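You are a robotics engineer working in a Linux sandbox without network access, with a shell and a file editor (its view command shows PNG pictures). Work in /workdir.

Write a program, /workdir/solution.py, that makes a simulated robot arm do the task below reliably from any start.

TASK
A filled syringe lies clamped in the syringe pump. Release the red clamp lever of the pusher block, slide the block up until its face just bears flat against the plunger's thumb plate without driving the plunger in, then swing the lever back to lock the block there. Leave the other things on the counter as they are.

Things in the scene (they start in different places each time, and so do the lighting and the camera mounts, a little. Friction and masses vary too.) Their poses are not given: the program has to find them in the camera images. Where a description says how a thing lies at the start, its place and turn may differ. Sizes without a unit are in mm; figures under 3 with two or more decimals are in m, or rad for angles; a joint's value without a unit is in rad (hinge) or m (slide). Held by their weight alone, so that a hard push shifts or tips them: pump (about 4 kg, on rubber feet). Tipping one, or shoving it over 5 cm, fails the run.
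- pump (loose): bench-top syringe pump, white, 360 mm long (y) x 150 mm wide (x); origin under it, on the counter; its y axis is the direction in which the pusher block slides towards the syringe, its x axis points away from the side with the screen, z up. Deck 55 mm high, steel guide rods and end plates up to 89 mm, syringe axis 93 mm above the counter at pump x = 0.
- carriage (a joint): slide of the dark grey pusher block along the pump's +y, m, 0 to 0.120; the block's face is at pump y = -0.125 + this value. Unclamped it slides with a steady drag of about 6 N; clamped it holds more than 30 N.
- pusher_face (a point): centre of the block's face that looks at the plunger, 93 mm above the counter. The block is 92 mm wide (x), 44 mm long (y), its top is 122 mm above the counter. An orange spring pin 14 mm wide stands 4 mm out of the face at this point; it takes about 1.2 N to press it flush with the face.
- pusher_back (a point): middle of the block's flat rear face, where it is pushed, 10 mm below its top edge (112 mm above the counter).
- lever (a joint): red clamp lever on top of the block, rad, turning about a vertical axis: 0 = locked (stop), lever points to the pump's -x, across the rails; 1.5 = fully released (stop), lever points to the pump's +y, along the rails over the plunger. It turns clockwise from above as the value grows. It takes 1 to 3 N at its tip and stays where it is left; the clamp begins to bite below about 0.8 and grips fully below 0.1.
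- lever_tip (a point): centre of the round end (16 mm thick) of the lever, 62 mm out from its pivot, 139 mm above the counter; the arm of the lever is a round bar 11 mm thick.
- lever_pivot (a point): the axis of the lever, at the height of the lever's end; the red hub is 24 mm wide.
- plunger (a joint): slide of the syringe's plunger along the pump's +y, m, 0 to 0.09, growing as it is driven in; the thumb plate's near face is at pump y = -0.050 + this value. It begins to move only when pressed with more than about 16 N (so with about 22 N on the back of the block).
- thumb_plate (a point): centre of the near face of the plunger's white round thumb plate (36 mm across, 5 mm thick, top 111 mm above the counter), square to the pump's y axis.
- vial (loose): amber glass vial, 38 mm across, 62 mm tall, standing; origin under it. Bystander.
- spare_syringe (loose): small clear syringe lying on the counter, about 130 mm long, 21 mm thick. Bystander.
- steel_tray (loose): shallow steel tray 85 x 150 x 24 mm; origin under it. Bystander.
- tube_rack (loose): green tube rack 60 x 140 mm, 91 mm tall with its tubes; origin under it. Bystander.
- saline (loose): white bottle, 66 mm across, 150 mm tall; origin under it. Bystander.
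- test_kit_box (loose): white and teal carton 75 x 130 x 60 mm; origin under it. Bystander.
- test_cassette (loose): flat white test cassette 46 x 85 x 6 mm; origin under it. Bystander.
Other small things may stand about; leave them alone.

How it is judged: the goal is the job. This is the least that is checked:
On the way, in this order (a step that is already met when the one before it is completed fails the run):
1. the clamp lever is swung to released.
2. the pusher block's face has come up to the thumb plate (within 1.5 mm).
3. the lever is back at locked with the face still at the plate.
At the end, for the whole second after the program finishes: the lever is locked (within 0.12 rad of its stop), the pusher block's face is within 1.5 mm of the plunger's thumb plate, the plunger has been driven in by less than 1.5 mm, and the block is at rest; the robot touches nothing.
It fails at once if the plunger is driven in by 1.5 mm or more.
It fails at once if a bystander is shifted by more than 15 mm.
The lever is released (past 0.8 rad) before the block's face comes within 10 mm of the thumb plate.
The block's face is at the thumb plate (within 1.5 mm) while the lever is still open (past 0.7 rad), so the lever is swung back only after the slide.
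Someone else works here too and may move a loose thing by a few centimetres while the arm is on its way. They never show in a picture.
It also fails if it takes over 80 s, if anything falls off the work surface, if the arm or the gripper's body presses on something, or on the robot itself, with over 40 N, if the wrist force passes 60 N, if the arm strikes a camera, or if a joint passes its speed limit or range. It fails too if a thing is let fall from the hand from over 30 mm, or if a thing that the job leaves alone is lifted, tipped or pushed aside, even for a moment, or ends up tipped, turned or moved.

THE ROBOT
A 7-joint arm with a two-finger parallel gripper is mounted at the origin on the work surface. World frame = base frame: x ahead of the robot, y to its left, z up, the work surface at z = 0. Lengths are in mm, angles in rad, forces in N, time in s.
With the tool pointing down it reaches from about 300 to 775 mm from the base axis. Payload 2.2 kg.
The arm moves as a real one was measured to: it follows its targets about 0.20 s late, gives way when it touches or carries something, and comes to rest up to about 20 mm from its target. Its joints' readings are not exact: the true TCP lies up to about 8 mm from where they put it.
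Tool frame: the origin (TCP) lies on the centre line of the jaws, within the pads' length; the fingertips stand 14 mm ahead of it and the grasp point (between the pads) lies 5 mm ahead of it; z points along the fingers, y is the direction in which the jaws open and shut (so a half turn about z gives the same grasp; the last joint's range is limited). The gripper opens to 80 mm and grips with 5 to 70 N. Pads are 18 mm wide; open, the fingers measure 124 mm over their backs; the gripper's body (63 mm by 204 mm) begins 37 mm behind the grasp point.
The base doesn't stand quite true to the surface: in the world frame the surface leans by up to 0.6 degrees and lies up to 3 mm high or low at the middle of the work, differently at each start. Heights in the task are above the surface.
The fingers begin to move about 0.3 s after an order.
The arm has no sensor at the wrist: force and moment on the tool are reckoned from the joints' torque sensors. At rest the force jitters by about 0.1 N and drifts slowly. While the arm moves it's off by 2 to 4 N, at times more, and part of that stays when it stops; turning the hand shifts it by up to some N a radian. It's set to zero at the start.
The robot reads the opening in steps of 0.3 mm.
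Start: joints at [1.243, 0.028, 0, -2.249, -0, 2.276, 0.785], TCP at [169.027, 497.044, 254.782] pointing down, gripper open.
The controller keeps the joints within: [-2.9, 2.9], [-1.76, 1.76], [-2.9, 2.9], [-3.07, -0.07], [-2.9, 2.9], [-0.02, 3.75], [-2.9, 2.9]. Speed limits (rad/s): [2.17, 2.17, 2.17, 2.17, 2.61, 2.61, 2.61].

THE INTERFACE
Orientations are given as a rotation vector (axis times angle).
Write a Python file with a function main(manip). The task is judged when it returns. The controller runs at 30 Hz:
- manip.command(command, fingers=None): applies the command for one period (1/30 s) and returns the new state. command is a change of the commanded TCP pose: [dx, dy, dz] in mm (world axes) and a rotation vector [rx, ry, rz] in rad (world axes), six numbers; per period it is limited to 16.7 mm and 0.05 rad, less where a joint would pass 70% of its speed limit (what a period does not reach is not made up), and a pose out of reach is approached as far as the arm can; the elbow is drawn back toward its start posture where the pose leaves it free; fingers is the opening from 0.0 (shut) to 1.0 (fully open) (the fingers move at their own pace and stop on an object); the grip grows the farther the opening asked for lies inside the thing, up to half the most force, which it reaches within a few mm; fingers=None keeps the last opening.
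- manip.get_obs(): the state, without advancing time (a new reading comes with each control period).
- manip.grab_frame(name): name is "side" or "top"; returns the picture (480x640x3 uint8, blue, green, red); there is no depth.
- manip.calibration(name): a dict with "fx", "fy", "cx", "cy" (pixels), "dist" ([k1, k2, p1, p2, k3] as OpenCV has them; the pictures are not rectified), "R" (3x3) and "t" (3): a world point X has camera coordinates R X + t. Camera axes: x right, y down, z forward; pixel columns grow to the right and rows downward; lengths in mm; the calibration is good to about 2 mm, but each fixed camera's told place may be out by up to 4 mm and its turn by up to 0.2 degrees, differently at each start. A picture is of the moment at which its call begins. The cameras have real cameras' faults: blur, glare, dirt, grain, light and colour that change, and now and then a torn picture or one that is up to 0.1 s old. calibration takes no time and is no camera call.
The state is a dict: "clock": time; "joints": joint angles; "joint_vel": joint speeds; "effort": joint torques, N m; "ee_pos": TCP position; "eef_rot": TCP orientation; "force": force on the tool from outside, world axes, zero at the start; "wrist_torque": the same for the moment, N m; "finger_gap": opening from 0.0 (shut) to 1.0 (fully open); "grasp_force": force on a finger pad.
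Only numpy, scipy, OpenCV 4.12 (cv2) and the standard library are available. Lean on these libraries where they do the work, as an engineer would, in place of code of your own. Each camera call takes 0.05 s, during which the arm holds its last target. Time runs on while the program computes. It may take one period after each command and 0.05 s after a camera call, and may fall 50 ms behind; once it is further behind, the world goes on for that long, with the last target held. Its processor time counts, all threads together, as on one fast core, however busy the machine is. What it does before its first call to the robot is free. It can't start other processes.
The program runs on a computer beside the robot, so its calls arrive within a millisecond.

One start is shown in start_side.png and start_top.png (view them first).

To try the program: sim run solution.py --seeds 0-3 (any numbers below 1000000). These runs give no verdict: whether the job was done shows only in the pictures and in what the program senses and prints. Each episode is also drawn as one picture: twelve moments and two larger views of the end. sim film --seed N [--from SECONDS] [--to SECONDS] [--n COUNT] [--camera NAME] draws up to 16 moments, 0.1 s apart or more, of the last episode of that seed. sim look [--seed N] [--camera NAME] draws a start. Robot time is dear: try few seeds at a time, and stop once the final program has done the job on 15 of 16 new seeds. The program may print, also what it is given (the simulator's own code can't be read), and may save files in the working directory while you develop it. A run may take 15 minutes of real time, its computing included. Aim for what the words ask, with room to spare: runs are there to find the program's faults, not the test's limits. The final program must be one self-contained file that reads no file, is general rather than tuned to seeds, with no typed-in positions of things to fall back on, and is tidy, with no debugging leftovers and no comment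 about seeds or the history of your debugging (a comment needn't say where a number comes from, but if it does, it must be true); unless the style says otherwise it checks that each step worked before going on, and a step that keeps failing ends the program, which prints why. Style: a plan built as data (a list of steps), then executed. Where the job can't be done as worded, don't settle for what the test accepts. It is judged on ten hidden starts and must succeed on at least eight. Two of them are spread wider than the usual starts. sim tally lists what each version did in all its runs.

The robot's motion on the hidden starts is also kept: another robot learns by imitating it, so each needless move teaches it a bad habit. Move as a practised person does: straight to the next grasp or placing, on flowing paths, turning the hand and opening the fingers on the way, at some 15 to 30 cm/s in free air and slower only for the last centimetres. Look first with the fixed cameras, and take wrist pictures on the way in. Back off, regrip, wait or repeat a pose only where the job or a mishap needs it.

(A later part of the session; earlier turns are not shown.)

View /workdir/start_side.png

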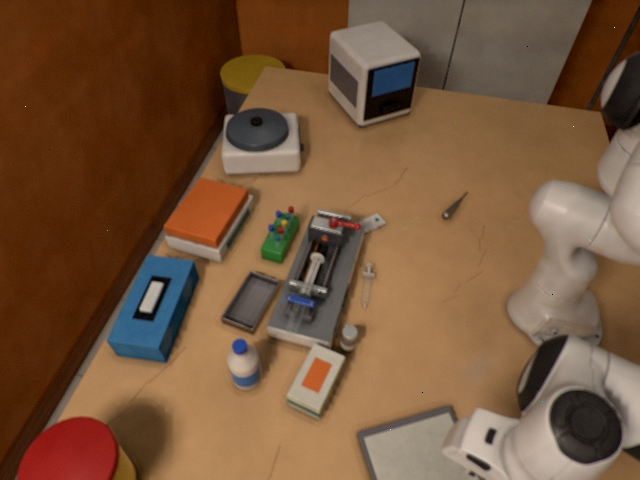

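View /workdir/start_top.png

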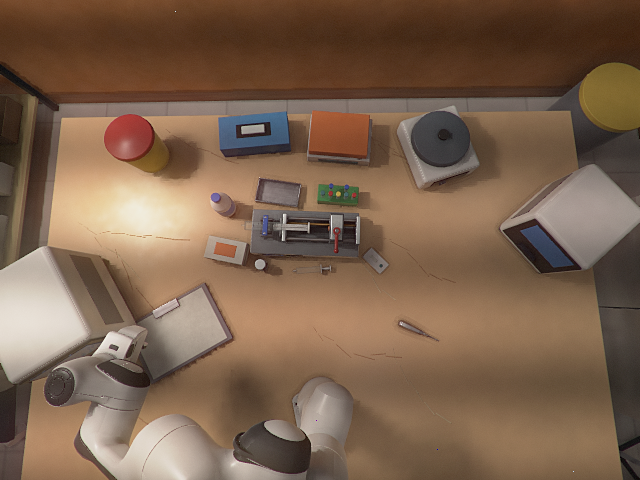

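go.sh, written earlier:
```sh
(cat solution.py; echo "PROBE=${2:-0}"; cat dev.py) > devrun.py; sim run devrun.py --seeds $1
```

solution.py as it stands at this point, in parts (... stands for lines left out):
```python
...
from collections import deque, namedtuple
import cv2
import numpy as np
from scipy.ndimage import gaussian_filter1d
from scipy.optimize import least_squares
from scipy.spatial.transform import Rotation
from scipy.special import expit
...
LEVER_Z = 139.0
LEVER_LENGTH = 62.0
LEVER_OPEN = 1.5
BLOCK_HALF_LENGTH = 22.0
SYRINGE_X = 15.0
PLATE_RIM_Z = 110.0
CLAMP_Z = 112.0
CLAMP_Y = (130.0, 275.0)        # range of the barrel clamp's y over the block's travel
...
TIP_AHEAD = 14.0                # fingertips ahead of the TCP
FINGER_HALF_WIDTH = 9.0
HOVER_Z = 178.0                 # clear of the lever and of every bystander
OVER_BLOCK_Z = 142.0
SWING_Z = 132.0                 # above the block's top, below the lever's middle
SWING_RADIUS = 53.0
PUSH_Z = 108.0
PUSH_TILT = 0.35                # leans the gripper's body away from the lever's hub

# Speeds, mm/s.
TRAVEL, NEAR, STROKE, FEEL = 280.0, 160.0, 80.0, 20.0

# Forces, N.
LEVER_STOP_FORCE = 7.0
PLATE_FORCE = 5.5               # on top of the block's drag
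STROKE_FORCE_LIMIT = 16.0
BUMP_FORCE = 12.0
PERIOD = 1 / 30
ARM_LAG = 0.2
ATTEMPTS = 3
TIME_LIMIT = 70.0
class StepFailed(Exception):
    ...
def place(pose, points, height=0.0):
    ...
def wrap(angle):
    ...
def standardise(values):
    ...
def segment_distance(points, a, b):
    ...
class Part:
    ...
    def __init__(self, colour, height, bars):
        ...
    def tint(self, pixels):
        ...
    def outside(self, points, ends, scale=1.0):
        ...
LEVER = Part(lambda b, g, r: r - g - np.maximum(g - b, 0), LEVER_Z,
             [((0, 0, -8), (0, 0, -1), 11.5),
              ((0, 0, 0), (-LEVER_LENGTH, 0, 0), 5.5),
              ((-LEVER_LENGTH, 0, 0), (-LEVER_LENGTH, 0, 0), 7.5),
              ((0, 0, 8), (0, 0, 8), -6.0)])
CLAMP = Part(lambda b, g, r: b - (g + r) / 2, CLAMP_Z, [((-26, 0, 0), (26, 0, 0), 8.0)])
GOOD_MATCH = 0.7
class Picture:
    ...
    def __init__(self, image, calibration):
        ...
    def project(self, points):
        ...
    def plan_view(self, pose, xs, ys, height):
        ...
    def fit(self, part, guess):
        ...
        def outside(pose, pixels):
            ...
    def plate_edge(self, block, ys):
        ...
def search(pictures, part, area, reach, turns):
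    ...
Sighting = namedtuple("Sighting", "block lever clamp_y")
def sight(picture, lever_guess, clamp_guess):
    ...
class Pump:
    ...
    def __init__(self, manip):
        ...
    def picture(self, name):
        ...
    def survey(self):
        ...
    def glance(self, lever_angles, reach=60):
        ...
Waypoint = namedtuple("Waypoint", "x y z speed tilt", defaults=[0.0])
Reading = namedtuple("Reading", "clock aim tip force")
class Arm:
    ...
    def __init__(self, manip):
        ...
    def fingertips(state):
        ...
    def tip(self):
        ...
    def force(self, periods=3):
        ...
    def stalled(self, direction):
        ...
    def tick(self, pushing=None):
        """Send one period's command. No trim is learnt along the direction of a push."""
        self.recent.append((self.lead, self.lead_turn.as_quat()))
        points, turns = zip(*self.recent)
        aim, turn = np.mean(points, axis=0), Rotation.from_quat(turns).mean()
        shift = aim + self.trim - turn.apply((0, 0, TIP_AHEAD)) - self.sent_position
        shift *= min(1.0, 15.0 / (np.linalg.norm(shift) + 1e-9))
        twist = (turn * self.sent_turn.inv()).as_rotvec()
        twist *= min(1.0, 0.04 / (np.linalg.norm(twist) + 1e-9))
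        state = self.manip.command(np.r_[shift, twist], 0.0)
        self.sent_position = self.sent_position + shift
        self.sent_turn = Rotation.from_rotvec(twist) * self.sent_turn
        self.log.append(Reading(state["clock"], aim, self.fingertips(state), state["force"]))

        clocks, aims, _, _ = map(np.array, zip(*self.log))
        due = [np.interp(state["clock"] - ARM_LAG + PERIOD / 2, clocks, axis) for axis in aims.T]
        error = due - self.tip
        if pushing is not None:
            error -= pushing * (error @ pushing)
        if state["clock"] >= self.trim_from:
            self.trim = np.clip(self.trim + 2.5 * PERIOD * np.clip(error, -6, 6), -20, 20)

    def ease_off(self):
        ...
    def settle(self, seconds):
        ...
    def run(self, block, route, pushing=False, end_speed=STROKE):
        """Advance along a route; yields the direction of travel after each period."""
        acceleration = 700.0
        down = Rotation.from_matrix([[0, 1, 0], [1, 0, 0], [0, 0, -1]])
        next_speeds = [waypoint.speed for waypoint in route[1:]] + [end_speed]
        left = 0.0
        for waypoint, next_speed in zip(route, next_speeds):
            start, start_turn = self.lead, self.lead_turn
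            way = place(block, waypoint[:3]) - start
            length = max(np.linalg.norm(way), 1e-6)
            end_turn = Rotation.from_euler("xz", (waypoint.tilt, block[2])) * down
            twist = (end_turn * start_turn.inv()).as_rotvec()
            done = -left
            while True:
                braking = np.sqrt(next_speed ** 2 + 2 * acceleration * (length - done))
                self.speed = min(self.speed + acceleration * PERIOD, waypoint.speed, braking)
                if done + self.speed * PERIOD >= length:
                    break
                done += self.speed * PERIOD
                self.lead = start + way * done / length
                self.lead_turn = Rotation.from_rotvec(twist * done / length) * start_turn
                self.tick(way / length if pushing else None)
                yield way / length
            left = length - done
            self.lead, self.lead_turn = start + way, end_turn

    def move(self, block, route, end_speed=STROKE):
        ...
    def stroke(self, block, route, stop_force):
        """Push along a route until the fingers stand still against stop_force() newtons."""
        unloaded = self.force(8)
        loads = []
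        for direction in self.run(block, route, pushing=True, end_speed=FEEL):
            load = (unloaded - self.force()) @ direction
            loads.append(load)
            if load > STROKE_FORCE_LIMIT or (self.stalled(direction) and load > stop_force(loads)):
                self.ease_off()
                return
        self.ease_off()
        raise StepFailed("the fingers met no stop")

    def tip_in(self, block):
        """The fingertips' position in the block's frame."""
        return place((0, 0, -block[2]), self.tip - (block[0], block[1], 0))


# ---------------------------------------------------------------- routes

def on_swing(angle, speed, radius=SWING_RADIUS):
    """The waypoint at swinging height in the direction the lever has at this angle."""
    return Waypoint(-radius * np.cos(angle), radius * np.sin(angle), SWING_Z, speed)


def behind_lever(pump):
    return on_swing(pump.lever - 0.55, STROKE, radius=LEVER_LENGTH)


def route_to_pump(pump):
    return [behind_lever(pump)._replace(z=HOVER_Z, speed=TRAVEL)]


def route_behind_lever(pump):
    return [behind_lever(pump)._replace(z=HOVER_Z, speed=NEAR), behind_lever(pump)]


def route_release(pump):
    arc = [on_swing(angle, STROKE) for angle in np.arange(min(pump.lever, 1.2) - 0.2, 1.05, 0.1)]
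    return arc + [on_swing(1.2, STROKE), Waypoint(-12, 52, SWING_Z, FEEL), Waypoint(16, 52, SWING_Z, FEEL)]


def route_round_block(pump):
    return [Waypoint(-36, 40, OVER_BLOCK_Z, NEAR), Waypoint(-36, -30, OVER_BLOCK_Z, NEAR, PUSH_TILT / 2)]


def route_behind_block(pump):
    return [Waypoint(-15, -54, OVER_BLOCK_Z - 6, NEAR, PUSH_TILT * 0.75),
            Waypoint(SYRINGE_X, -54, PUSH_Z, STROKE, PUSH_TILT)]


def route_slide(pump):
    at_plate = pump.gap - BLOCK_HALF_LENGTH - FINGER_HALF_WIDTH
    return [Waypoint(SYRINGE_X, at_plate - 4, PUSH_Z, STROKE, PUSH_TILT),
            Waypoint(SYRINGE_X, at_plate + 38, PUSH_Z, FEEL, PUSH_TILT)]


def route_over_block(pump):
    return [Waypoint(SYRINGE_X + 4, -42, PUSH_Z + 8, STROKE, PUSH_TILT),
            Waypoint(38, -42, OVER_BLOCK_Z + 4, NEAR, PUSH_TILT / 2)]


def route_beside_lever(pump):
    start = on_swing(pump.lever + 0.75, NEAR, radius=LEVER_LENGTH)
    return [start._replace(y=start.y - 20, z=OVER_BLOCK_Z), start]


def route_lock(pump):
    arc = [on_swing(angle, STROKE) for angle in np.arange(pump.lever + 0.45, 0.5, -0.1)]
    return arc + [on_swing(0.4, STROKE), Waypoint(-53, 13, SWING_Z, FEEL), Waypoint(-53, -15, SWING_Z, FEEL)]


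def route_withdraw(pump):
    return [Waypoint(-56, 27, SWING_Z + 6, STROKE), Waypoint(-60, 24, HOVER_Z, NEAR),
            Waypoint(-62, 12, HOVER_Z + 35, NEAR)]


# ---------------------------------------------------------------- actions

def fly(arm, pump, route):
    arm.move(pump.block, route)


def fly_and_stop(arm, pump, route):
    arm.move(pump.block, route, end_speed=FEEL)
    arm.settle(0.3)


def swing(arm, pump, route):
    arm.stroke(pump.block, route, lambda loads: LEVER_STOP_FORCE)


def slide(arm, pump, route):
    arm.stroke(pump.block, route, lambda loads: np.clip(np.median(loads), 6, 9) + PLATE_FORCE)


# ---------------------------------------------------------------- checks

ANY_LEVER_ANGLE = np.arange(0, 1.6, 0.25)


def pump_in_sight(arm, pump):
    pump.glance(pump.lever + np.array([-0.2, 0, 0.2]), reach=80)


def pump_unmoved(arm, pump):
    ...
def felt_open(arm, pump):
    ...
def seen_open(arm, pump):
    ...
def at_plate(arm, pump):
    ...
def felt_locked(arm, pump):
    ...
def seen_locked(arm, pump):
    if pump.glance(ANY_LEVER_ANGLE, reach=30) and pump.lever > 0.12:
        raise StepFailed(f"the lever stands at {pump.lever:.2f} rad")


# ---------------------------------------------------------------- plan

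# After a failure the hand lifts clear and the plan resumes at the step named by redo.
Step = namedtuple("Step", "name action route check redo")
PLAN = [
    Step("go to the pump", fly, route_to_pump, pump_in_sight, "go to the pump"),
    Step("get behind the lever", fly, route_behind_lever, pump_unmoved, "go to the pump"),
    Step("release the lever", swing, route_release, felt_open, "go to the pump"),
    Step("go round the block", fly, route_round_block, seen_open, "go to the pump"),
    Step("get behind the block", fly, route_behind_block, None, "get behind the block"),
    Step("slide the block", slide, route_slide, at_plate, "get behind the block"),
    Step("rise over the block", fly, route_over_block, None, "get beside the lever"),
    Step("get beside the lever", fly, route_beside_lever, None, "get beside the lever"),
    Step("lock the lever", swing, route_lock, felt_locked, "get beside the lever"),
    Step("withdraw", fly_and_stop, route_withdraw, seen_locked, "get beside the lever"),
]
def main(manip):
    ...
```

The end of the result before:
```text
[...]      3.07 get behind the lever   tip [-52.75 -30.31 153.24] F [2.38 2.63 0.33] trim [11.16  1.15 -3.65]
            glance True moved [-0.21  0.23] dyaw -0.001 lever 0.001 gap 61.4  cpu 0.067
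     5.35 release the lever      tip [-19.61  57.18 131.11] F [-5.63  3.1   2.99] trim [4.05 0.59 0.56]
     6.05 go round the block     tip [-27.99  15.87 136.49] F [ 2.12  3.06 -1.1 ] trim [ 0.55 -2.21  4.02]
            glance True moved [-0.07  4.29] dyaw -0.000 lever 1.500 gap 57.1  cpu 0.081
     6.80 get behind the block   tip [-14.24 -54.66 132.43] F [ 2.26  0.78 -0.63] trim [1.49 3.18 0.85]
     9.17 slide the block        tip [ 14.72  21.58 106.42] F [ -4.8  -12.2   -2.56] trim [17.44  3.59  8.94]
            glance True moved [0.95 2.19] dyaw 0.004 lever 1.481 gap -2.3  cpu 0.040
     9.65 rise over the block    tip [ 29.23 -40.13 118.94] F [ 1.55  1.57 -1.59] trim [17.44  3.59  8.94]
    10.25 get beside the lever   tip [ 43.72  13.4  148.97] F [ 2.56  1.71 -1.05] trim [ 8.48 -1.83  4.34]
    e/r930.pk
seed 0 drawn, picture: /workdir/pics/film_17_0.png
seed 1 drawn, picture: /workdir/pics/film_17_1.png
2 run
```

```bash
cd /workdir; cat > p2.py <<'E'
import pickle,sys,numpy as np
from solution import *
np.set_printoptions(precision=1,suppress=True,linewidth=200,formatter={'float':'{:6.1f}'.format})
cal,log,ims,marks=pickle.load(open(sys.argv[1],'rb'))
t0,t1=map(float,sys.argv[2:4]);st=int(sys.argv[4]) if len(sys.argv)>4 else 3
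cum=np.cumsum([o['c'][:3] for o in log],0)+log[0]['ee_pos']
for i,o in list(enumerate(log))[::st]:
    if t0<=o['clock']<=t1:
        m=next((k for k in marks if k[0]>=o['clock']),marks[-1]);b=m[2];r=(0,0,-b[2])
        print('%5.2f %-8.8s'%(o['clock'],m[1]),place(r,Arm.fingertips(o)-(b[0],b[1],0)),'lead',place(r,cum[i]-o['ee_pos']),'F',place(r,o['force']),'v %.0f'%(np.linalg.norm(o['ee_pos']-log[i-1]['ee_pos'])/max(o['clock']-log[i-1]['clock'],.01)))
E
python3 p2.py e/r21697.pk 2.5 15.5; python3 p2.py e/r930.pk 10 14; sim film --seed 1 --from 10.3 --to 13.3 --n 12
```

```text
 2.51 go to th [-202.8  127.8  199.2] lead [  42.5  -38.6   -7.0] F [  -0.8   -0.6    0.0] v 256
 2.61 go to th [-186.6  108.0  197.0] lead [  46.3  -39.7   -8.0] F [  -0.2    0.2   -0.0] v 260
 2.71 go to th [-168.9   88.1  195.1] lead [  48.7  -41.2   -9.2] F [  -0.4    0.9   -1.4] v 274
 2.81 go to th [-149.7   67.0  193.0] lead [  49.8  -41.7  -10.4] F [  -1.3   -0.3   -1.4] v 290
 2.91 go to th [-130.5   45.8  190.6] lead [  50.7  -41.8  -11.3] F [   0.4   -0.0   -0.4] v 284
 3.01 go to th [-111.5   25.2  187.9] lead [  49.6  -40.0  -11.7] F [  -2.3   -0.3   -1.0] v 281
 3.16 get behi [ -84.1   -4.0  183.9] lead [  35.8  -24.8  -10.3] F [   0.1    0.1   -0.5] v 262
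 3.26 get behi [ -70.1  -18.5  181.0] lead [  29.1  -17.4  -12.4] F [  -0.8    0.8   -0.2] v 173
 3.36 get behi [ -60.0  -27.2  177.5] lead [  21.3  -10.2  -16.4] F [  -1.6   -1.9    0.1] v 125
 3.46 get behi [ -53.2  -32.7  172.2] lead [  14.9   -4.7  -19.0] F [  -2.1    1.3    2.1] v 92
 3.56 get behi [ -49.9  -34.4  165.0] lead [  11.3   -2.8  -19.6] F [  -0.4   -0.8   -0.4] v 81
 3.66 get behi [ -48.9  -33.9  156.7] lead [   9.5   -3.0  -19.1] F [  -0.1   -0.1   -0.3] v 85
 3.81 release  [ -48.4  -32.8  144.6] lead [   8.0   -2.7  -14.0] F [  -0.1   -0.7   -0.5] v 77
 3.91 release  [ -48.4  -32.7  138.1] lead [   7.1    2.4  -10.8] F [  -0.6    0.6   -0.5] v 60
 4.01 release  [ -48.4  -30.9  133.2] lead [   6.4    8.7   -5.7] F [  -1.1    0.5   -0.2] v 51
 4.11 release  [ -48.8  -26.2  130.1] lead [   5.6   11.9   -2.2] F [  -0.1   -0.8   -0.2] v 61
 4.21 release  [ -49.1  -19.4  129.1] lead [   4.7   13.0   -0.6] F [  -1.1   -0.9    0.2] v 72
 4.31 release  [ -49.4  -13.2  128.8] lead [   4.4   14.9    0.6] F [  -0.7   -3.8   -0.9] v 56
 4.41 release  [ -49.2   -7.9  128.7] lead [   4.6   17.7    1.5] F [  -1.1   -4.0   -0.7] v 55
 4.51 release  [ -48.8   -1.8  128.9] lead [   5.3   19.7    2.0] F [   0.6   -5.6    0.3] v 66
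 4.61 release  [ -48.5    5.4  129.3] lead [   7.2   20.6    2.4] F [  -2.5   -4.3   -0.7] v 75
 4.71 release  [ -48.4   13.9  129.7] lead [  10.6   19.7    2.6] F [  -0.3   -3.4    1.1] v 88
 4.81 release  [ -47.8   22.9  130.7] lead [  14.8   17.2    2.2] F [  -2.1   -3.1   -0.6] v 92
 4.91 release  [ -45.6   31.4  132.0] lead [  18.9   13.9    1.0] F [  -1.5   -3.8   -2.1] v 87
 5.01 release  [ -40.8   36.1  132.8] lead [  20.1   12.6    0.1] F [  -2.2   -4.0   -2.6] v 64
 5.11 release  [ -35.2   39.1  132.8] lead [  17.8   11.8   -0.1] F [  -3.4   -4.2   -0.9] v 63
 5.21 release  [ -30.1   41.7  132.8] lead [  14.2   10.5   -0.3] F [  -2.7   -5.4    0.5] v 53
 5.31 release  [ -26.0   43.0  132.7] lead [  11.8   10.7   -0.4] F [  -0.6   -3.5   -1.2] v 37
 5.41 release  [ -23.3   43.8  132.7] lead [  10.8   11.7   -0.6] F [  -1.9   -4.8    1.0] v 25
 5.51 release  [ -21.4   44.4  132.7] lead [  10.8   13.0   -0.7] F [  -1.8   -5.8   -0.6] v 19
 5.61 release  [ -20.7   45.0  132.5] lead [  12.2   14.0   -0.7] F [  -5.3   -6.2    2.0] v 8
 5.71 release  [ -20.7   46.1  132.6] lead [  14.0   14.5   -0.9] F [  -4.0   -7.2    1.2] v 12
 5.81 release  [ -20.5   47.6  132.6] lead [  15.8   14.4   -1.1] F [  -7.2   -5.2    1.6] v 16
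 5.91 release  [ -20.3   49.3  132.6] lead [  17.6   13.6   -1.2] F [  -6.7   -6.8    3.2] v 17
 6.01 release  [ -20.2   50.9  132.6] lead [  19.4   12.5   -1.3] F [  -8.3   -5.4    2.7] v 15
 6.11 go round [ -20.0   52.3  132.6] lead [  13.3   10.9   -1.0] F [ -10.1   -4.9    2.6] v 12
 6.21 go round [ -20.2   53.1  132.5] lead [   0.4    7.7    1.1] F [  -6.7   -6.1    3.7] v 7
 6.31 go round [ -20.8   53.4  132.3] lead [  -9.6    1.4    5.4] F [  -3.0   -4.4    3.6] v 9
 6.41 go round [ -23.4   53.9  132.4] lead [ -12.0  -11.0    8.3] F [   0.3   -0.5   -0.2] v 39
 6.51 go round [ -28.2   53.3  132.6] lead [  -7.9  -26.4    8.5] F [  -1.2    1.3   -0.4] v 57
 6.61 go round [ -32.0   45.3  133.8] lead [  -4.7  -36.1    8.3] F [  -1.3    2.1   -1.1] v 112
 6.71 go round [ -33.7   30.7  135.3] lead [  -3.9  -39.1    8.2] F [  -0.3    2.5   -0.0] v 173
 6.86 get behi [ -34.8  -14.5  137.7] lead [  -0.6  -24.6    6.1] F [  -1.3    0.9    1.3] v 192
 6.96 get behi [ -34.5  -29.1  138.7] lead [   8.6  -18.9    3.0] F [  -1.0   -0.9    0.8] v 132
 7.06 get behi [ -34.6  -39.1  139.2] lead [  17.9  -12.7   -0.9] F [  -2.6    1.0    1.5] v 95
 7.16 get behi [ -31.9  -46.6  140.6] lead [  22.7   -6.4   -7.5] F [  -0.4   -0.3    2.4] v 86
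 7.26 get behi [ -26.0  -52.0  140.7] lead [  24.7   -1.7  -14.2] F [  -1.2   -0.0    1.7] v 80
 7.36 get behi [ -18.9  -54.0  137.7] lead [  25.3   -0.5  -18.2] F [  -1.9    0.1    2.7] v 84
 7.46 slide th [ -11.6  -53.7  131.8] lead [  25.5   -0.8  -19.2] F [  -0.7    0.1    2.2] v 100
 7.56 slide th [  -4.2  -52.9  124.3] lead [  23.6    2.1  -16.7] F [  -1.4    0.8    3.7] v 109
 7.66 slide th [   2.9  -51.7  116.5] lead [  19.0    8.4  -11.2] F [  -0.1   -0.1    2.5] v 104
 7.76 slide th [   8.5  -48.4  109.9] lead [  15.0   13.2   -5.5] F [   0.0   -0.1    2.8] v 89
 7.86 slide th [  12.0  -42.7  105.8] lead [  12.6   15.5   -1.3] F [  -1.8   -5.0    6.5] v 64
 7.96 slide th [  13.2  -40.2  104.9] lead [  12.0   21.0    0.2] F [  -5.0   -8.0    4.8] v 23
 8.06 slide th [  13.3  -36.9  104.9] lead [  12.4   25.7    1.0] F [  -2.8   -6.8    4.0] v 40
 8.16 slide th [  13.3  -31.1  105.1] lead [  12.7   28.0    1.6] F [  -2.3   -7.9    1.6] v 65
 8.26 slide th [  13.4  -23.5  105.1] lead [  13.0   28.5    2.3] F [  -3.5   -7.6    2.1] v 80
 8.36 slide th [  13.6  -15.2  105.2] lead [  13.2   28.1    2.9] F [  -3.2   -8.1    1.5] v 84
 8.46 slide th [  13.7   -6.9  105.3] lead [  13.3   27.9    3.5] F [  -2.9   -7.4    1.6] v 81
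 8.56 slide th [  13.8    0.9  105.3] lead [  13.5   27.6    4.2] F [  -5.2   -6.7    2.1] v 77
 8.66 slide th [  13.9    8.3  105.4] lead [  13.7   24.8    4.7] F [  -4.7   -8.0    1.2] v 72
 8.76 slide th [  14.0   14.8  105.5] lead [  13.9   20.6    5.3] F [  -2.3   -6.4   -0.7] v 60
 8.86 slide th [  14.0   19.5  105.6] lead [  14.1   17.9    5.9] F [  -3.2   -6.4    1.3] v 41
 8.96 slide th [  14.1   22.6  105.6] lead [  14.3   16.8    6.4] F [  -4.1   -8.6    0.2] v 26
 9.06 slide th [  14.1   24.8  105.7] lead [  14.6   16.6    7.0] F [  -5.1   -8.5   -0.9] v 21
 9.16 slide th [  14.1   26.9  105.7] lead [  14.7   16.5    7.5] F [  -3.5   -6.5   -0.6] v 21
 9.26 slide th [  14.1   29.0  105.8] lead [  14.9   16.4    8.0] F [  -3.8   -7.2    0.9] v 22
 9.36 slide th [  14.2   31.2  105.8] lead [  15.1   16.2    8.5] F [  -1.8   -5.1   -1.6] v 22
 9.46 slide th [  14.2   33.0  105.8] lead [  15.3   16.4    9.0] F [  -3.7   -8.3   -1.6] v 16
 9.56 slide th [  14.2   34.4  105.9] lead [  15.4   16.9    9.5] F [  -3.4   -8.6   -2.3] v 14
 9.66 slide th [  14.3   35.5  105.9] lead [  15.6   17.9   10.0] F [  -4.6  -11.1   -1.0] v 4
 9.76 slide th [  14.3   35.5  105.9] lead [  15.8   19.8   10.5] F [  -4.1  -11.7   -1.2] v 1
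 9.86 slide th [  14.3   35.6  105.9] lead [  15.9   21.8   11.0] F [  -4.4  -12.2   -0.7] v 1
 9.96 slide th [  14.3   35.6  105.9] lead [  16.1   23.7   11.5] F [  -4.5  -14.0    0.1] v 0
10.11 rise ove [  14.5  -33.6  106.0] lead [  16.2   11.0   11.6] F [  -5.4  -12.5    0.2] v 2
10.21 rise ove [  14.8  -34.1  106.1] lead [  17.2   -4.3   14.0] F [  -3.8   -6.7   -0.3] v 10
10.31 rise ove [  18.7  -35.3  108.8] lead [  17.0   -6.4   18.4] F [  -1.5   -0.4    3.0] v 72
10.41 rise ove [  26.4  -37.8  114.2] lead [  16.1   -4.3   23.9] F [  -1.0    0.3    1.9] v 101
10.51 get besi [  33.7  -41.1  121.2] lead [  15.6    0.3   28.5] F [  -2.3    0.0    2.0] v 112
10.61 get besi [  41.3  -43.7  130.9] lead [  10.0    9.9   23.5] F [   0.5   -0.4    2.0] v 133
10.71 get besi [  47.4  -41.2  141.4] lead [   2.7   21.9   12.5] F [  -1.3   -2.0    3.4] v 125
10.81 get besi [  49.6  -31.3  148.1] lead [  -0.7   28.2    4.6] F [  -0.7   -1.2    2.6] v 138
10.91 get besi [  48.1  -15.6  149.9] lead [  -0.3   28.4    0.9] F [   0.0   -0.0    0.2] v 176
11.01 get besi [  44.4    2.0  150.0] lead [   2.5   25.6   -3.0] F [  -0.6   -0.6   -0.3] v 187
11.11 lock the [  40.6   19.3  149.5] lead [   5.0   20.2   -8.8] F [  -1.4   -0.9   -0.5] v 179
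11.21 lock the [  37.5   34.9  147.0] lead [   4.0    9.8  -11.2] F [  -0.7    0.7    0.6] v 155
11.31 lock the [  34.0   45.7  141.9] lead [  -0.2   -1.0   -8.1] F [  -0.3    1.7   -0.4] v 111
11.41 lock the [  30.6   49.9  136.7] lead [  -4.9   -4.7   -4.3] F [  -0.6    1.2   -1.0] v 58
11.51 lock the [  27.4   49.6  133.2] lead [  -9.6   -3.1   -1.6] F [  -1.1    0.7   -0.2] v 49
11.61 lock the [  23.7   48.8  129.7] lead [ -13.8   -1.1    1.9] F [  -1.3    0.3    0.9] v 55
11.71 lock the [  19.9   49.1  127.2] lead [ -18.0   -0.9    5.2] F [   3.5   -0.5    1.4] v 35
11.81 lock the [  15.6   49.3  127.3] lead [ -21.9   -1.0    6.4] F [   3.2   -0.3   -1.5] v 50
11.91 lock the [   9.7   49.4  127.4] lead [ -24.1   -2.0    7.4] F [   4.3    0.2   -1.0] v 65
12.01 lock the [   2.7   49.4  128.1] lead [ -25.2   -4.0    7.8] F [   3.0   -1.5   -1.7] v 73
12.11 lock the [  -5.1   49.1  129.2] lead [ -25.4   -7.1    7.6] F [   3.0    1.4    1.1] v 81
12.21 lock the [ -13.2   47.8  130.4] lead [ -24.7  -10.2    7.0] F [   2.5    1.1   -0.9] v 85
12.31 lock the [ -21.3   45.2  131.4] lead [ -23.4  -12.8    6.3] F [   2.4    2.2   -0.8] v 86
12.41 lock the [ -28.1   41.4  132.5] lead [ -22.0  -14.1    5.2] F [   4.5   -0.1   -4.5] v 75
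12.51 lock the [ -33.4   36.2  133.3] lead [ -19.9  -11.6    4.2] F [   5.5    1.8   -0.8] v 71
12.61 lock the [ -38.6   32.8  134.2] lead [ -16.8   -9.3    2.9] F [   3.4    2.2   -0.2] v 60
12.71 lock the [ -44.3   30.9  134.7] lead [ -12.5   -8.9    1.8] F [   1.8    3.5    0.4] v 58
12.81 lock the [ -48.7   29.3  134.7] lead [  -8.6   -9.4    1.2] F [   2.2    4.2   -0.5] v 40
12.91 lock the [ -51.5   28.4  134.4] lead [  -6.0  -10.6    0.8] F [   1.4    1.7    0.4] v 25
13.01 lock the [ -53.0   27.7  134.1] lead [  -4.6  -11.9    0.6] F [   2.8    2.6    1.1] v 14
13.11 lock the [ -53.6   26.9  133.8] lead [  -3.7  -13.0    0.3] F [   1.9    3.4    1.4] v 10
13.21 lock the [ -53.9   25.7  133.8] lead [  -3.2  -13.8   -0.1] F [   1.2    2.7    1.3] v 13
13.31 lock the [ -54.3   24.4  133.8] lead [  -2.6  -14.6   -0.5] F [  -0.2    1.6    1.1] v 13
13.41 lock the [ -54.6   23.2  133.7] lead [  -1.9  -15.3   -0.9] F [  -2.6    3.3    2.4] v 14
13.51 lock the [ -54.9   21.8  133.7] lead [  -1.2  -16.0   -1.3] F [  -2.6    4.2    3.0] v 14
13.61 lock the [ -55.2   20.3  133.6] lead [  -0.4  -16.5   -1.7] F [  -0.8    3.8    2.5] v 16
13.71 lock the [ -55.5   18.6  133.3] lead [   0.4  -16.8   -1.8] F [  -0.5    3.4    1.8] v 18
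13.81 lock the [ -55.7   16.8  132.9] lead [   1.2  -16.9   -1.6] F [  -1.4    4.6    3.2] v 20
13.91 lock the [ -55.8   14.8  132.4] lead [   2.0  -17.0   -1.3] F [  -3.2    5.0    3.5] v 20
14.01 lock the [ -55.7   14.0  132.2] lead [   2.6  -18.2   -1.2] F [  -5.0    8.2    3.2] v 1
14.11 withdraw [ -55.7   14.0  132.2] lead [   2.8  -15.7   -1.2] F [  -5.2    8.1    3.4] v 0
14.21 withdraw [ -55.7   14.1  132.2] lead [   1.4   -1.8   -0.1] F [  -4.9    7.6    3.3] v 1
14.31 withdraw [ -55.9   14.7  132.2] lead [   0.6   11.4    2.7] F [  -2.2    1.2    0.5] v 8
14.41 withdraw [ -56.7   17.4  132.3] lead [   0.8   12.6   10.2] F [   0.5   -1.1   -0.3] v 41
14.51 withdraw [ -57.9   23.0  133.0] lead [   0.6    6.9   23.0] F [  -1.2   -0.8   -0.2] v 63
14.61 withdraw [ -57.8   28.2  137.3] lead [  -0.8    0.0   35.0] F [   0.4    0.1   -1.6] v 73
14.71 withdraw [ -57.7   29.9  147.2] lead [  -1.9   -6.1   42.0] F [  -2.7   -0.2   -1.5] v 119
14.81 withdraw [ -57.6   30.0  162.4] lead [  -3.1  -12.0   42.1] F [  -1.1    0.4    1.2] v 166
14.91 withdraw [ -58.1   28.3  180.2] lead [  -3.6  -15.0   34.4] F [  -0.8   -0.6   -1.8] v 182
15.01 withdraw [ -59.2   24.4  196.9] lead [  -3.4  -13.8   21.5] F [  -0.7    1.0    0.2] v 163
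15.11 withdraw [ -60.1   20.4  209.4] lead [  -3.1  -11.5   10.3] F [  -1.5   -1.1    0.9] v 113
15.26 withdraw [ -60.9   16.7  217.7] lead [  -2.4   -9.8    1.7] F [  -0.5   -0.2   -0.3] v 31
15.36 withdraw [ -61.4   15.5  217.8] lead [   0.8  -12.3   -1.0] F [  -0.1    0.1   -1.3] v 16
15.46 withdraw [ -62.0   13.1  216.6] lead [   8.7  -17.4   -4.2] F [  -1.9    1.0   -0.7] v 36
10.05 get besi [  50.9  -18.9  148.7] lead [  -0.9   26.7    2.0] F [   4.6    1.2   -0.1] v 154
10.15 get besi [  47.7   -2.9  149.2] lead [   0.7   25.3   -0.9] F [   3.6    1.9    0.1] v 174
10.25 get besi [  43.7   13.4  149.0] lead [   3.2   22.3   -6.1] F [   1.8    2.1   -0.8] v 172
10.35 get besi [  40.4   29.1  147.3] lead [   3.3   14.9  -10.5] F [   2.2    1.2    0.7] v 161
10.45 get besi [  37.0   42.3  143.0] lead [  -0.0    3.4   -9.1] F [   3.3    3.7    1.5] v 134
10.55 get besi [  33.1   49.5  137.3] lead [  -4.3   -4.1   -4.8] F [   1.6    2.7   -1.4] v 82
10.65 get besi [  30.1   50.9  133.2] lead [  -9.2   -4.8   -1.5] F [   2.8    3.0   -0.3] v 48
10.75 get besi [  26.6   49.8  129.6] lead [ -13.7   -2.7    2.0] F [   3.0    1.3   -0.2] v 51
10.85 get besi [  23.7   49.5  127.2] lead [ -18.8   -1.9    5.4] F [   5.8    3.3    1.8] v 28
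10.95 get besi [  19.6   49.6  127.3] lead [ -22.9   -1.8    6.5] F [   4.3    1.7   -0.6] v 51
11.05 get besi [  13.3   49.4  127.4] lead [ -25.0   -2.2    7.6] F [   6.4    1.8   -0.8] v 66
11.15 get besi [   6.3   49.1  127.7] lead [ -26.6   -3.8    8.3] F [   6.6    0.1   -0.6] v 73
11.25 get besi [  -1.5   48.8  128.7] lead [ -26.9   -6.3    8.3] F [   5.4    1.9   -2.0] v 81
11.35 get besi [  -9.7   47.8  130.1] lead [ -26.1   -9.1    7.7] F [   7.2    2.0   -2.4] v 83
11.45 get besi [ -17.1   44.4  131.0] lead [ -25.2  -10.4    7.1] F [   7.6    0.7   -1.0] v 83
11.55 get besi [ -23.1   39.4  131.6] lead [ -24.4  -10.3    6.7] F [   8.1    2.6   -1.5] v 77
11.65 get besi [ -28.9   35.2  132.5] lead [ -22.2   -8.8    5.9] F [   7.6    1.4   -1.2] v 68
11.75 get besi [ -35.2   32.9  133.5] lead [ -18.4   -7.4    4.7] F [   4.6    5.9   -1.4] v 68
11.85 get besi [ -41.5   31.5  134.2] lead [ -14.0   -7.1    3.5] F [   4.0    2.6    0.8] v 61
11.95 get besi [ -46.2   30.4  134.5] lead [ -10.3   -7.9    2.7] F [   4.7    3.9   -0.3] v 41
12.05 get besi [ -49.1   29.5  134.4] lead [  -8.4   -8.9    2.1] F [   4.2    3.3    0.7] v 26
12.15 get besi [ -50.9   28.8  134.1] lead [  -7.2  -10.2    1.9] F [   4.9    3.8    0.4] v 17
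12.25 get besi [ -52.3   28.2  133.8] lead [  -6.2  -11.5    1.7] F [   4.1    4.8    0.9] v 15
12.35 get besi [ -53.1   27.1  133.6] lead [  -5.4  -12.4    1.5] F [   3.8    3.8    1.4] v 14
12.45 get besi [ -53.6   25.7  133.6] lead [  -4.8  -13.0    1.1] F [   2.9    4.9    2.4] v 15
12.55 get besi [ -54.1   24.3  133.5] lead [  -4.1  -13.6    0.7] F [   3.5    5.3    2.8] v 15
12.65 get besi [ -54.6   23.0  133.5] lead [  -3.4  -14.3    0.4] F [   2.1    7.2    3.2] v 13
12.75 get besi [ -54.9   21.7  133.5] lead [  -2.6  -15.1    0.0] F [   0.7    6.4    2.9] v 14
12.85 get besi [ -55.3   20.3  133.4] lead [  -1.7  -15.7   -0.3] F [   2.4    6.7    2.2] v 14
12.95 get besi [ -55.7   18.8  133.4] lead [  -0.7  -16.2   -0.6] F [   1.6    6.3    2.3] v 16
13.05 get besi [ -56.0   17.2  133.2] lead [   0.3  -16.6   -0.7] F [   1.2    6.1    3.2] v 17
13.15 get besi [ -56.2   15.4  132.8] lead [   1.2  -16.8   -0.7] F [   0.3    5.5    3.1] v 18
13.25 get besi [ -56.2   13.5  132.4] lead [   2.1  -16.9   -0.4] F [   1.4    7.9    3.2] v 20
13.35 get besi [ -56.2   11.6  132.0] lead [   2.8  -16.9   -0.0] F [   1.0    6.6    3.4] v 20
picture: /workdir/pics/part_0_1.png
```

```bash
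cd /workdir; python3 - <<'E'
s=open('solution.py').read()
def rep(a,b):
    global s
    assert s.count(a)==1,a
    s=s.replace(a,b)
rep('''            error -= pushing * (error @ pushing)
''','''            error -= pushing * (error @ pushing)
            error -= np.clip(error, -1.5, 1.5)  # do not wind up against the pads' friction
''')
rep('''        unloaded = self.force(8)
        loads = []
        for direction in self.run(block, route, pushing=True, end_speed=FEEL):
            load = (unloaded - self.force()) @ direction
            loads.append(load)
            if load > STROKE_FORCE_LIMIT or (self.stalled(direction) and load > stop_force(loads)):
                self.ease_off()
                return
        self.ease_off()
        raise StepFailed("the fingers met no stop")
''','''        unloaded, free_trim = self.force(10), self.trim
        loads, stopped = [], False
        for direction in self.run(block, route, pushing=True, end_speed=FEEL):
            load = (unloaded - self.force()) @ direction
            loads.append(load)
            stopped = load > STROKE_FORCE_LIMIT or (self.stalled(direction) and load > stop_force(loads))
            if stopped:
                break
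        self.trim = (self.trim + free_trim) / 2
        self.ease_off()
        if not stopped:
            raise StepFailed("the fingers met no stop")
''')
rep("                done += self.speed * PERIOD\n","                done = max(done + self.speed * PERIOD, 0.0)\n")
rep("280.0, 160.0, 80.0, 20.0","280.0, 160.0, 80.0, 22.0")
i=s.index("# ---------------------------------------------------------------- routes")
s=s[:i]+'''# ---------------------------------------------------------------- routes

def by_lever(angle, along, across, speed):
    """A waypoint at swinging height, so far along the lever and so far to its opening side."""
    c, s = np.cos(angle), np.sin(angle)
    return Waypoint(across * s - along * c, across * c + along * s, SWING_Z, speed)


def route_to_pump(pump):
    return [by_lever(pump.lever, 56, -36, TRAVEL)._replace(z=HOVER_Z)]


def route_behind_lever(pump):
    start = by_lever(pump.lever, 56, -36, STROKE)
    return [start._replace(z=HOVER_Z, speed=NEAR), start]


def route_release(pump):
    # Closing in on the pivot keeps the finger from dragging the freed block along.
    angles = np.linspace(min(pump.lever, LEVER_OPEN), LEVER_OPEN, 12)
    return ([by_lever(angle, 55 - 7 * angle, -17, STROKE) for angle in angles]
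            + [by_lever(LEVER_OPEN, 44, 25, FEEL)])


def route_round_block(pump):
    return [Waypoint(-38, 38, OVER_BLOCK_Z, NEAR), Waypoint(-36, -30, OVER_BLOCK_Z, NEAR, PUSH_TILT / 2)]


def route_behind_block(pump):
    return [Waypoint(-15, -54, OVER_BLOCK_Z - 6, NEAR, PUSH_TILT * 0.75),
            Waypoint(SYRINGE_X, -54, PUSH_Z, STROKE, PUSH_TILT)]


def route_slide(pump):
    at_plate = max(pump.gap, 0) - BLOCK_HALF_LENGTH - FINGER_HALF_WIDTH
    return [Waypoint(SYRINGE_X, at_plate - 2, PUSH_Z, STROKE, PUSH_TILT),
            Waypoint(SYRINGE_X, at_plate + 50, PUSH_Z, FEEL, PUSH_TILT)]


def route_over_block(pump):
    return [Waypoint(SYRINGE_X + 4, -44, PUSH_Z + 8, STROKE, PUSH_TILT),
            Waypoint(38, -44, OVER_BLOCK_Z + 2, NEAR, PUSH_TILT / 2)]


def route_beside_lever(pump):
    start = by_lever(pump.lever, 48, 48, NEAR)
    return [start._replace(y=start.y - 20, z=OVER_BLOCK_Z), start]


def route_lock(pump):
    # Sliding outward along the lever draws the block toward the plate until the clamp bites.
    angles = np.linspace(pump.lever, 0, 12)
    return ([by_lever(angle, 53 - 3 * angle, 15, STROKE) for angle in angles]
            + [by_lever(0, 53, -35, FEEL)])


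def route_withdraw(pump):
    return [Waypoint(-56, 27, SWING_Z + 6, STROKE), Waypoint(-58, 24, HOVER_Z, NEAR),
            Waypoint(-58, 12, HOVER_Z + 35, NEAR)]


# ---------------------------------------------------------------- actions

def fly(arm, pump, route):
    arm.move(pump.block, route)


def fly_and_stop(arm, pump, route):
    arm.move(pump.block, route, end_speed=FEEL)
    arm.settle(0.3)


def swing(arm, pump, route):
    arm.stroke(pump.block, route, lambda loads: LEVER_STOP_FORCE)


def slide(arm, pump, route):
    arm.stroke(pump.block, route, lambda loads: np.clip(np.median(loads), 6, 9) + PLATE_FORCE)


'''+s[s.index("# ---------------------------------------------------------------- checks"):]
rep('''fly, route_round_block, seen_open, "go to the pump"),''','''fly, route_round_block, None, "go to the pump"),''')
rep('''fly, route_behind_block, None, "get behind the block"),''','''fly, route_behind_block, seen_open, "go to the pump"),''')
open('solution.py','w').write(s)
E
bash go.sh 1-6 1
```

```text
seed 1: ran (23.9 s, 0.12 s of it while the program computed)
  peaks (forces smoothed over 0.04 s; joint_speed as a share of its limit): {'wrist_N': 16.15, 'joint_speed': 0.36}
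  printed:
    survey [555.25  91.16   0.02] [-0.97  3.7   0.  ] lever 0.004 gap 61.5
     2.45 go to the pump         tip [-99.48   9.75 186.98] F [ 1.57  2.6  -0.32] trim [ 6.03  1.95 -4.26]
            glance True moved [ 0.09 -0.02] dyaw -0.001 lever 0.006 gap 61.5  cpu 0.081
     3.07 get behind the lever   tip [-55.88 -34.28 153.16] F [2.35 2.61 0.32] trim [11.2   0.95 -3.79]
            glance True moved [-0.08  0.16] dyaw -0.000 lever 0.001 gap 61.4  cpu 0.067
     5.08 release the lever      tip [-16.07  40.32 131.2 ] F [-5.21 -3.15  4.07] trim [ 9.91  3.65 -2.82]
     5.75 go round the block     tip [-24.06  23.15 132.57] F [ 2.14  3.7  -0.55] trim [6.91 0.99 0.18]
     6.48 get behind the block   tip [ -8.72 -54.34 131.77] F [ 2.28  0.89 -0.95] trim [5.2  4.46 1.54]
            glance True moved [0.39 0.22] dyaw 0.002 lever 1.501 gap 61.1  cpu 0.091
     8.70 slide the block        tip [ 14.68  25.71 106.04] F [ -1.94 -11.75   0.71] trim [6.86 4.46 1.37]
            glance True moved [0.47 2.22] dyaw 0.002 lever 1.483 gap -2.2  cpu 0.061
     9.18 rise over the block    tip [ 19.98 -39.98 110.48] F [ 1.59  0.06 -1.84] trim [6.86 4.46 1.37]
     9.82 get beside the lever   tip [ 38.75  18.25 148.08] F [ 1.4   1.93 -0.07] trim [ 3.6  -2.24  4.54]
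    12.68 lock the lever         tip [-58.61   9.64 132.86] F [-1.42 11.03  2.47] trim [1.77 0.82 4.47]
    13.78 withdraw               tip [-56.22  18.28 215.23] F [ 2.02  2.61 -0.97] trim [-1.69 -3.61  9.5 ]
            glance True moved [-0.66 -0.31] dyaw -0.004 lever -0.009 gap -1.8  cpu 0.072
    PROBE back dy 0.03  top z 3.1
    e/r930.pk
seed 2: ran (23.97 s, 0.12 s of it while the program computed)
  peaks (forces smoothed over 0.04 s; joint_speed as a share of its limit): {'wrist_N': 13.44, 'joint_speed': 0.42}
  printed:
    survey [525.61 -16.84  -0.28] [-0.86 -4.17 -0.  ] lever -0.002 gap 82.0
     2.58 go to the pump         tip [-104.64    1.02  186.46] F [-0.46 -0.1  -0.85] trim [ 6.99 -2.   -4.32]
            glance True moved [-0.02  0.04] dyaw 0.000 lever -0.019 gap 82.0  cpu 0.069
     3.20 get behind the lever   tip [-54.19 -36.72 154.32] F [ 0.24 -0.55  0.47] trim [11.42 -3.05 -4.4 ]
            glance True moved [-0.06  0.14] dyaw -0.000 lever -0.019 gap 81.9  cpu 0.088
     5.05 release the lever      tip [-22.53  41.61 131.51] F [-6.54 -4.37  3.38] trim [10.1   0.25 -3.27]
     5.68 go round the block     tip [-25.37  22.75 132.33] F [ 0.26  0.61 -0.13] trim [ 7.6  -1.1  -0.77]
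     6.42 get behind the block   tip [ -8.22 -57.15 131.85] F [-0.6  -1.34 -0.06] trim [5.49 1.9  1.62]
            glance True moved [-0.31  0.2 ] dyaw -0.002 lever 1.510 gap 81.7  cpu 0.070
     8.83 slide the block        tip [ 14.39  49.3  107.42] F [ -1.9  -13.94   2.27] trim [7.54 1.77 0.12]
            glance True moved [0.61 2.11] dyaw 0.006 lever 1.505 gap -2.2  cpu 0.039
     9.32 rise over the block    tip [ 18.88 -38.01 110.6 ] F [-0.1  -1.54 -1.55] trim [7.54 1.77 0.12]
     9.95 get beside the lever   tip [ 37.45  16.87 149.94] F [-0.02 -1.07 -0.44] trim [ 5.08 -2.57  2.85]
    12.88 lock the lever         tip [-57.17  12.65 135.56] F [-1.06  5.71  3.81] trim [1.88 1.84 1.08]
    13.95 withdraw               tip [-56.31  19.07 213.67] F [ 0.72 -0.5  -0.22] trim [-1.82 -4.07  8.  ]
            glance True moved [-0.07  0.47] dyaw -0.000 lever -0.005 gap -2.7  cpu 0.065
    PROBE back dy -0.11  top z 3.6
    e/r34016.pk
seed 3: ran (25.67 s, 0.12 s of it while the program computed)
  peaks (forces smoothed over 0.04 s; joint_speed as a share of its limit): {'wrist_N': 14.81, 'joint_speed': 0.39}
  printed:
    survey [586.56 -89.81   0.06] [ 0.5  -2.85 -0.  ] lever 0.003 gap 88.0
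     3.05 go to the pump         tip [-86.48  16.83 184.82] F [-0.43 -0.6  -1.93] trim [12.98 -4.35 -6.85]
            glance True moved [0.31 0.09] dyaw 0.001 lever -0.002 gap 87.9  cpu 0.081
     3.67 get behind the lever   tip [-52.3  -34.69 151.  ] F [-1.56 -1.11 -2.77] trim [10.98 -2.66 -2.32]
            glance True moved [-0.05  0.07] dyaw -0.000 lever -0.004 gap 87.8  cpu 0.069
     6.05 release the lever      tip [-20.7   47.72 133.53] F [-8.45  0.83 -0.11] trim [ 5.07 -2.7   0.23]
     6.72 go round the block     tip [-30.92  10.93 135.99] F [-1.13  0.68 -1.1 ] trim [ 2.07 -3.04  3.23]
     7.45 get behind the block   tip [ -6.63 -50.71 128.42] F [-2.16 -0.76 -1.04] trim [ 9.74 -0.08 -1.44]
            glance True moved [-0.05 -0.13] dyaw -0.000 lever 1.507 gap 88.0  cpu 0.103
    10.50 slide the block        tip [ 17.51  56.23 106.69] F [  1.65 -13.19  -6.42] trim [ 2.12 -0.08  4.84]
            glance True moved [ 0.27 -0.17] dyaw 0.005 lever 1.500 gap 0.2  cpu 0.062
    11.02 rise over the block    tip [ 19.93 -37.41 113.  ] F [-0.89 -0.47 -2.86] trim [ 2.08 -0.39  4.98]
    11.65 get beside the lever   tip [ 43.81  19.08 146.24] F [-0.25 -0.94 -1.65] trim [ 0.76 -3.79  6.25]
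    14.08 lock the lever         tip [-59.24  15.18 133.97] F [ 2.01  7.69 -1.03] trim [-5.03 -1.27  5.15]
    15.12 withdraw               tip [-59.62  17.18 215.78] F [-1.   -1.55 -1.68] trim [-1.79 -2.47  9.22]
            glance True moved [-0.16 -0.3 ] dyaw -0.001 lever 0.029 gap 0.4  cpu 0.070
    PROBE back dy -0.31  top z 2.2
    e/r9042.pk
seed 4: ran (23.51 s, 0.09 s of it while the program computed)
  peaks (forces smoothed over 0.04 s; joint_speed as a share of its limit): {'wrist_N': 14.31, 'joint_speed': 0.52}
  printed:
    survey [488.18  35.95  -0.29] [-1.53 -0.47 -0.  ] lever 0.002 gap 69.5
     2.39 go to the pump         tip [-105.43    0.11  187.5 ] F [1.54 1.48 0.54] trim [ 3.38 -1.6  -2.57]
            glance True moved [-0.18  0.13] dyaw 0.001 lever 0.015 gap 69.3  cpu 0.081
     3.01 get behind the lever   tip [-58.34 -35.31 155.73] F [1.56 1.04 0.15] trim [10.22 -2.03 -4.42]
            glance True moved [0.6  0.55] dyaw 0.003 lever 0.003 gap 68.6  cpu 0.056
     4.99 release the lever      tip [-18.42  43.43 130.17] F [-5.69 -1.85  3.36] trim [ 9.93  1.26 -3.22]
     5.66 go round the block     tip [-24.79  23.35 131.89] F [ 0.69  3.62 -0.89] trim [ 6.93 -0.77 -0.22]
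     6.39 get behind the block   tip [ -8.92 -58.47 131.29] F [ 0.79 -1.54  0.2 ] trim [2.88 0.21 1.13]
            glance True moved [-0.74  1.35] dyaw -0.004 lever 1.509 gap 67.3  cpu 0.092
     8.84 slide the block        tip [ 14.52  39.05 106.53] F [  0.1  -12.06   0.9 ] trim [ 5.57 -0.07 -0.54]
            glance True moved [0.54 2.69] dyaw 0.001 lever 1.487 gap -2.7  cpu 0.042
     9.36 rise over the block    tip [ 19.49 -37.99 108.42] F [ 0.55  0.23 -1.93] trim [ 5.39 -0.22 -0.08]
     9.99 get beside the lever   tip [ 35.12  15.52 150.78] F [ 1.64  0.88 -0.44] trim [ 4.79 -1.54  2.54]
    12.53 lock the lever         tip [-56.77  17.06 134.02] F [ 2.86  9.27 -0.25] trim [1.06 3.08 3.11]
    13.53 withdraw               tip [-57.83  20.64 213.46] F [1.21 1.11 0.33] trim [-1.98 -2.97  9.07]
            glance True moved [-0.42  0.71] dyaw 0.001 lever -0.008 gap -3.1  cpu 0.069
    PROBE back dy 0.05  top z 6.2
    e/r12182.pk
seed 5: ran (25.4 s, 0.05 s of it while the program computed)
  peaks (forces smoothed over 0.04 s; joint_speed as a share of its limit): {'wrist_N': 14.49, 'joint_speed': 0.4}
  printed:
    survey [478.03 -77.54  -0.15] [-1.15 -2.09 -0.  ] lever 0.006 gap 86.5
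     2.72 go to the pump         tip [-96.23  16.93 186.85] F [ 0.41 -2.14  0.62] trim [ 7.05 -5.77 -4.03]
            glance True moved [-0.06  0.05] dyaw -0.000 lever -0.041 gap 86.5  cpu 0.079
     3.37 get behind the lever   tip [-52.09 -39.35 153.72] F [ 0.43 -1.31  1.02] trim [10.62 -7.36 -5.08]
            glance True moved [-0.08 -0.1 ] dyaw -0.000 lever -0.031 gap 86.6  cpu 0.046
     5.78 release the lever      tip [-17.33  42.56 132.28] F [-6.44 -5.37  3.83] trim [ 6.79 -3.09 -3.11]
     6.45 go round the block     tip [-27.68  15.97 133.41] F [0.76 0.9  0.45] trim [ 3.79 -3.02 -0.11]
     7.18 get behind the block   tip [ -8.89 -54.8  132.65] F [-0.67 -4.54  0.86] trim [ 6.31 -1.66 -0.33]
            glance True moved [ 0.04 -0.3 ] dyaw 0.000 lever 1.504 gap 86.9  cpu 0.088
    10.20 slide the block        tip [ 18.25  54.95 105.08] F [  2.71 -16.84  -3.5 ] trim [ 2.75 -1.66  4.68]
            glance True moved [ 0.12 -0.37] dyaw 0.002 lever 1.498 gap 0.4  cpu 0.035
    10.72 rise over the block    tip [ 20.91 -38.89 110.21] F [ 0.54 -4.32 -0.24] trim [ 2.59 -1.79  4.98]
    11.35 get beside the lever   tip [ 38.68  18.09 149.11] F [ 1.63 -1.57 -0.43] trim [ 1.7  -2.74  5.19]
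    13.78 lock the lever         tip [-57.06  15.51 132.84] F [ 2.09  4.83 -0.8 ] trim [-1.27  0.29  4.05]
    14.82 withdraw               tip [-58.67  18.23 215.46] F [ 0.47 -1.57  1.31] trim [-1.93 -3.21  9.24]
            glance True moved [-0.55  0.29] dyaw -0.003 lever -0.015 gap 0.2  cpu 0.073
    PROBE back dy -0.14  top z 2.5
    e/r14613.pk
seed 6: ran (24.35 s, 0.07 s of it while the program computed)
  peaks (forces smoothed over 0.04 s; joint_speed as a share of its limit): {'wrist_N': 12.9, 'joint_speed': 0.4}
  printed:
    survey [532.01 -86.22  -0.08] [-0.61  0.32  0.  ] lever 0.002 gap 68.5
     2.87 go to the pump         tip [-93.56  15.72 185.9 ] F [-1.37  0.28  0.87] trim [10.24 -5.22 -5.69]
            glance True moved [0.1  0.27] dyaw -0.004 lever 0.013 gap 68.2  cpu 0.070
     3.48 get behind the lever   tip [-52.72 -35.46 153.03] F [-1.61 -0.08  1.55] trim [11.75 -5.13 -4.47]
            glance True moved [-0.16  0.39] dyaw -0.000 lever 0.009 gap 67.8  cpu 0.059
     5.57 release the lever      tip [-19.09  45.29 131.73] F [-9.   -1.64  3.62] trim [ 6.9  -2.1  -1.74]
     6.23 go round the block     tip [-26.55  14.24 134.13] F [-1.52  1.5   1.31] trim [ 3.9  -2.66  1.26]
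     6.97 get behind the block   tip [ -7.93 -51.34 131.72] F [-1.79  0.22  1.81] trim [ 7.99  0.29 -0.09]
            glance True moved [0.17 0.5 ] dyaw 0.001 lever 1.504 gap 67.3  cpu 0.134
     9.35 slide the block        tip [ 17.99  37.41 104.52] F [ -2.65 -11.66  -1.97] trim [5.58 0.29 4.73]
            glance True moved [0.69 2.44] dyaw 0.003 lever 1.491 gap -2.5  cpu 0.042
     9.87 rise over the block    tip [ 22.75 -37.97 110.14] F [-3.17  1.15  0.85] trim [5.25 0.07 5.03]
    10.50 get beside the lever   tip [ 40.19  18.94 146.52] F [-2.08  1.08  0.46] trim [ 1.05 -3.62  6.22]
    12.97 lock the lever         tip [-58.19  15.38 133.18] F [-2.44  8.28 -0.01] trim [-1.57 -0.57  5.12]
    14.00 withdraw               tip [-58.37  17.99 215.29] F [-2.5   0.16  0.21] trim [-1.89 -3.55  9.48]
            glance True moved [-0.5   0.69] dyaw -0.003 lever -0.014 gap -3.2  cpu 0.082
    PROBE back dy 0.31  top z 5.7
    e/r32911.pk
seed 1 drawn, picture: /workdir/pics/film_23_1.png
seed 2 drawn, picture: /workdir/pics/film_23_2.png
seed 3 drawn, picture: /workdir/pics/film_23_3.png
seed 4 drawn, picture: /workdir/pics/film_23_4.png
seed 5 drawn, picture: /workdir/pics/film_23_5.png
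seed 6 drawn, picture: /workdir/pics/film_23_6.png
6 run
```

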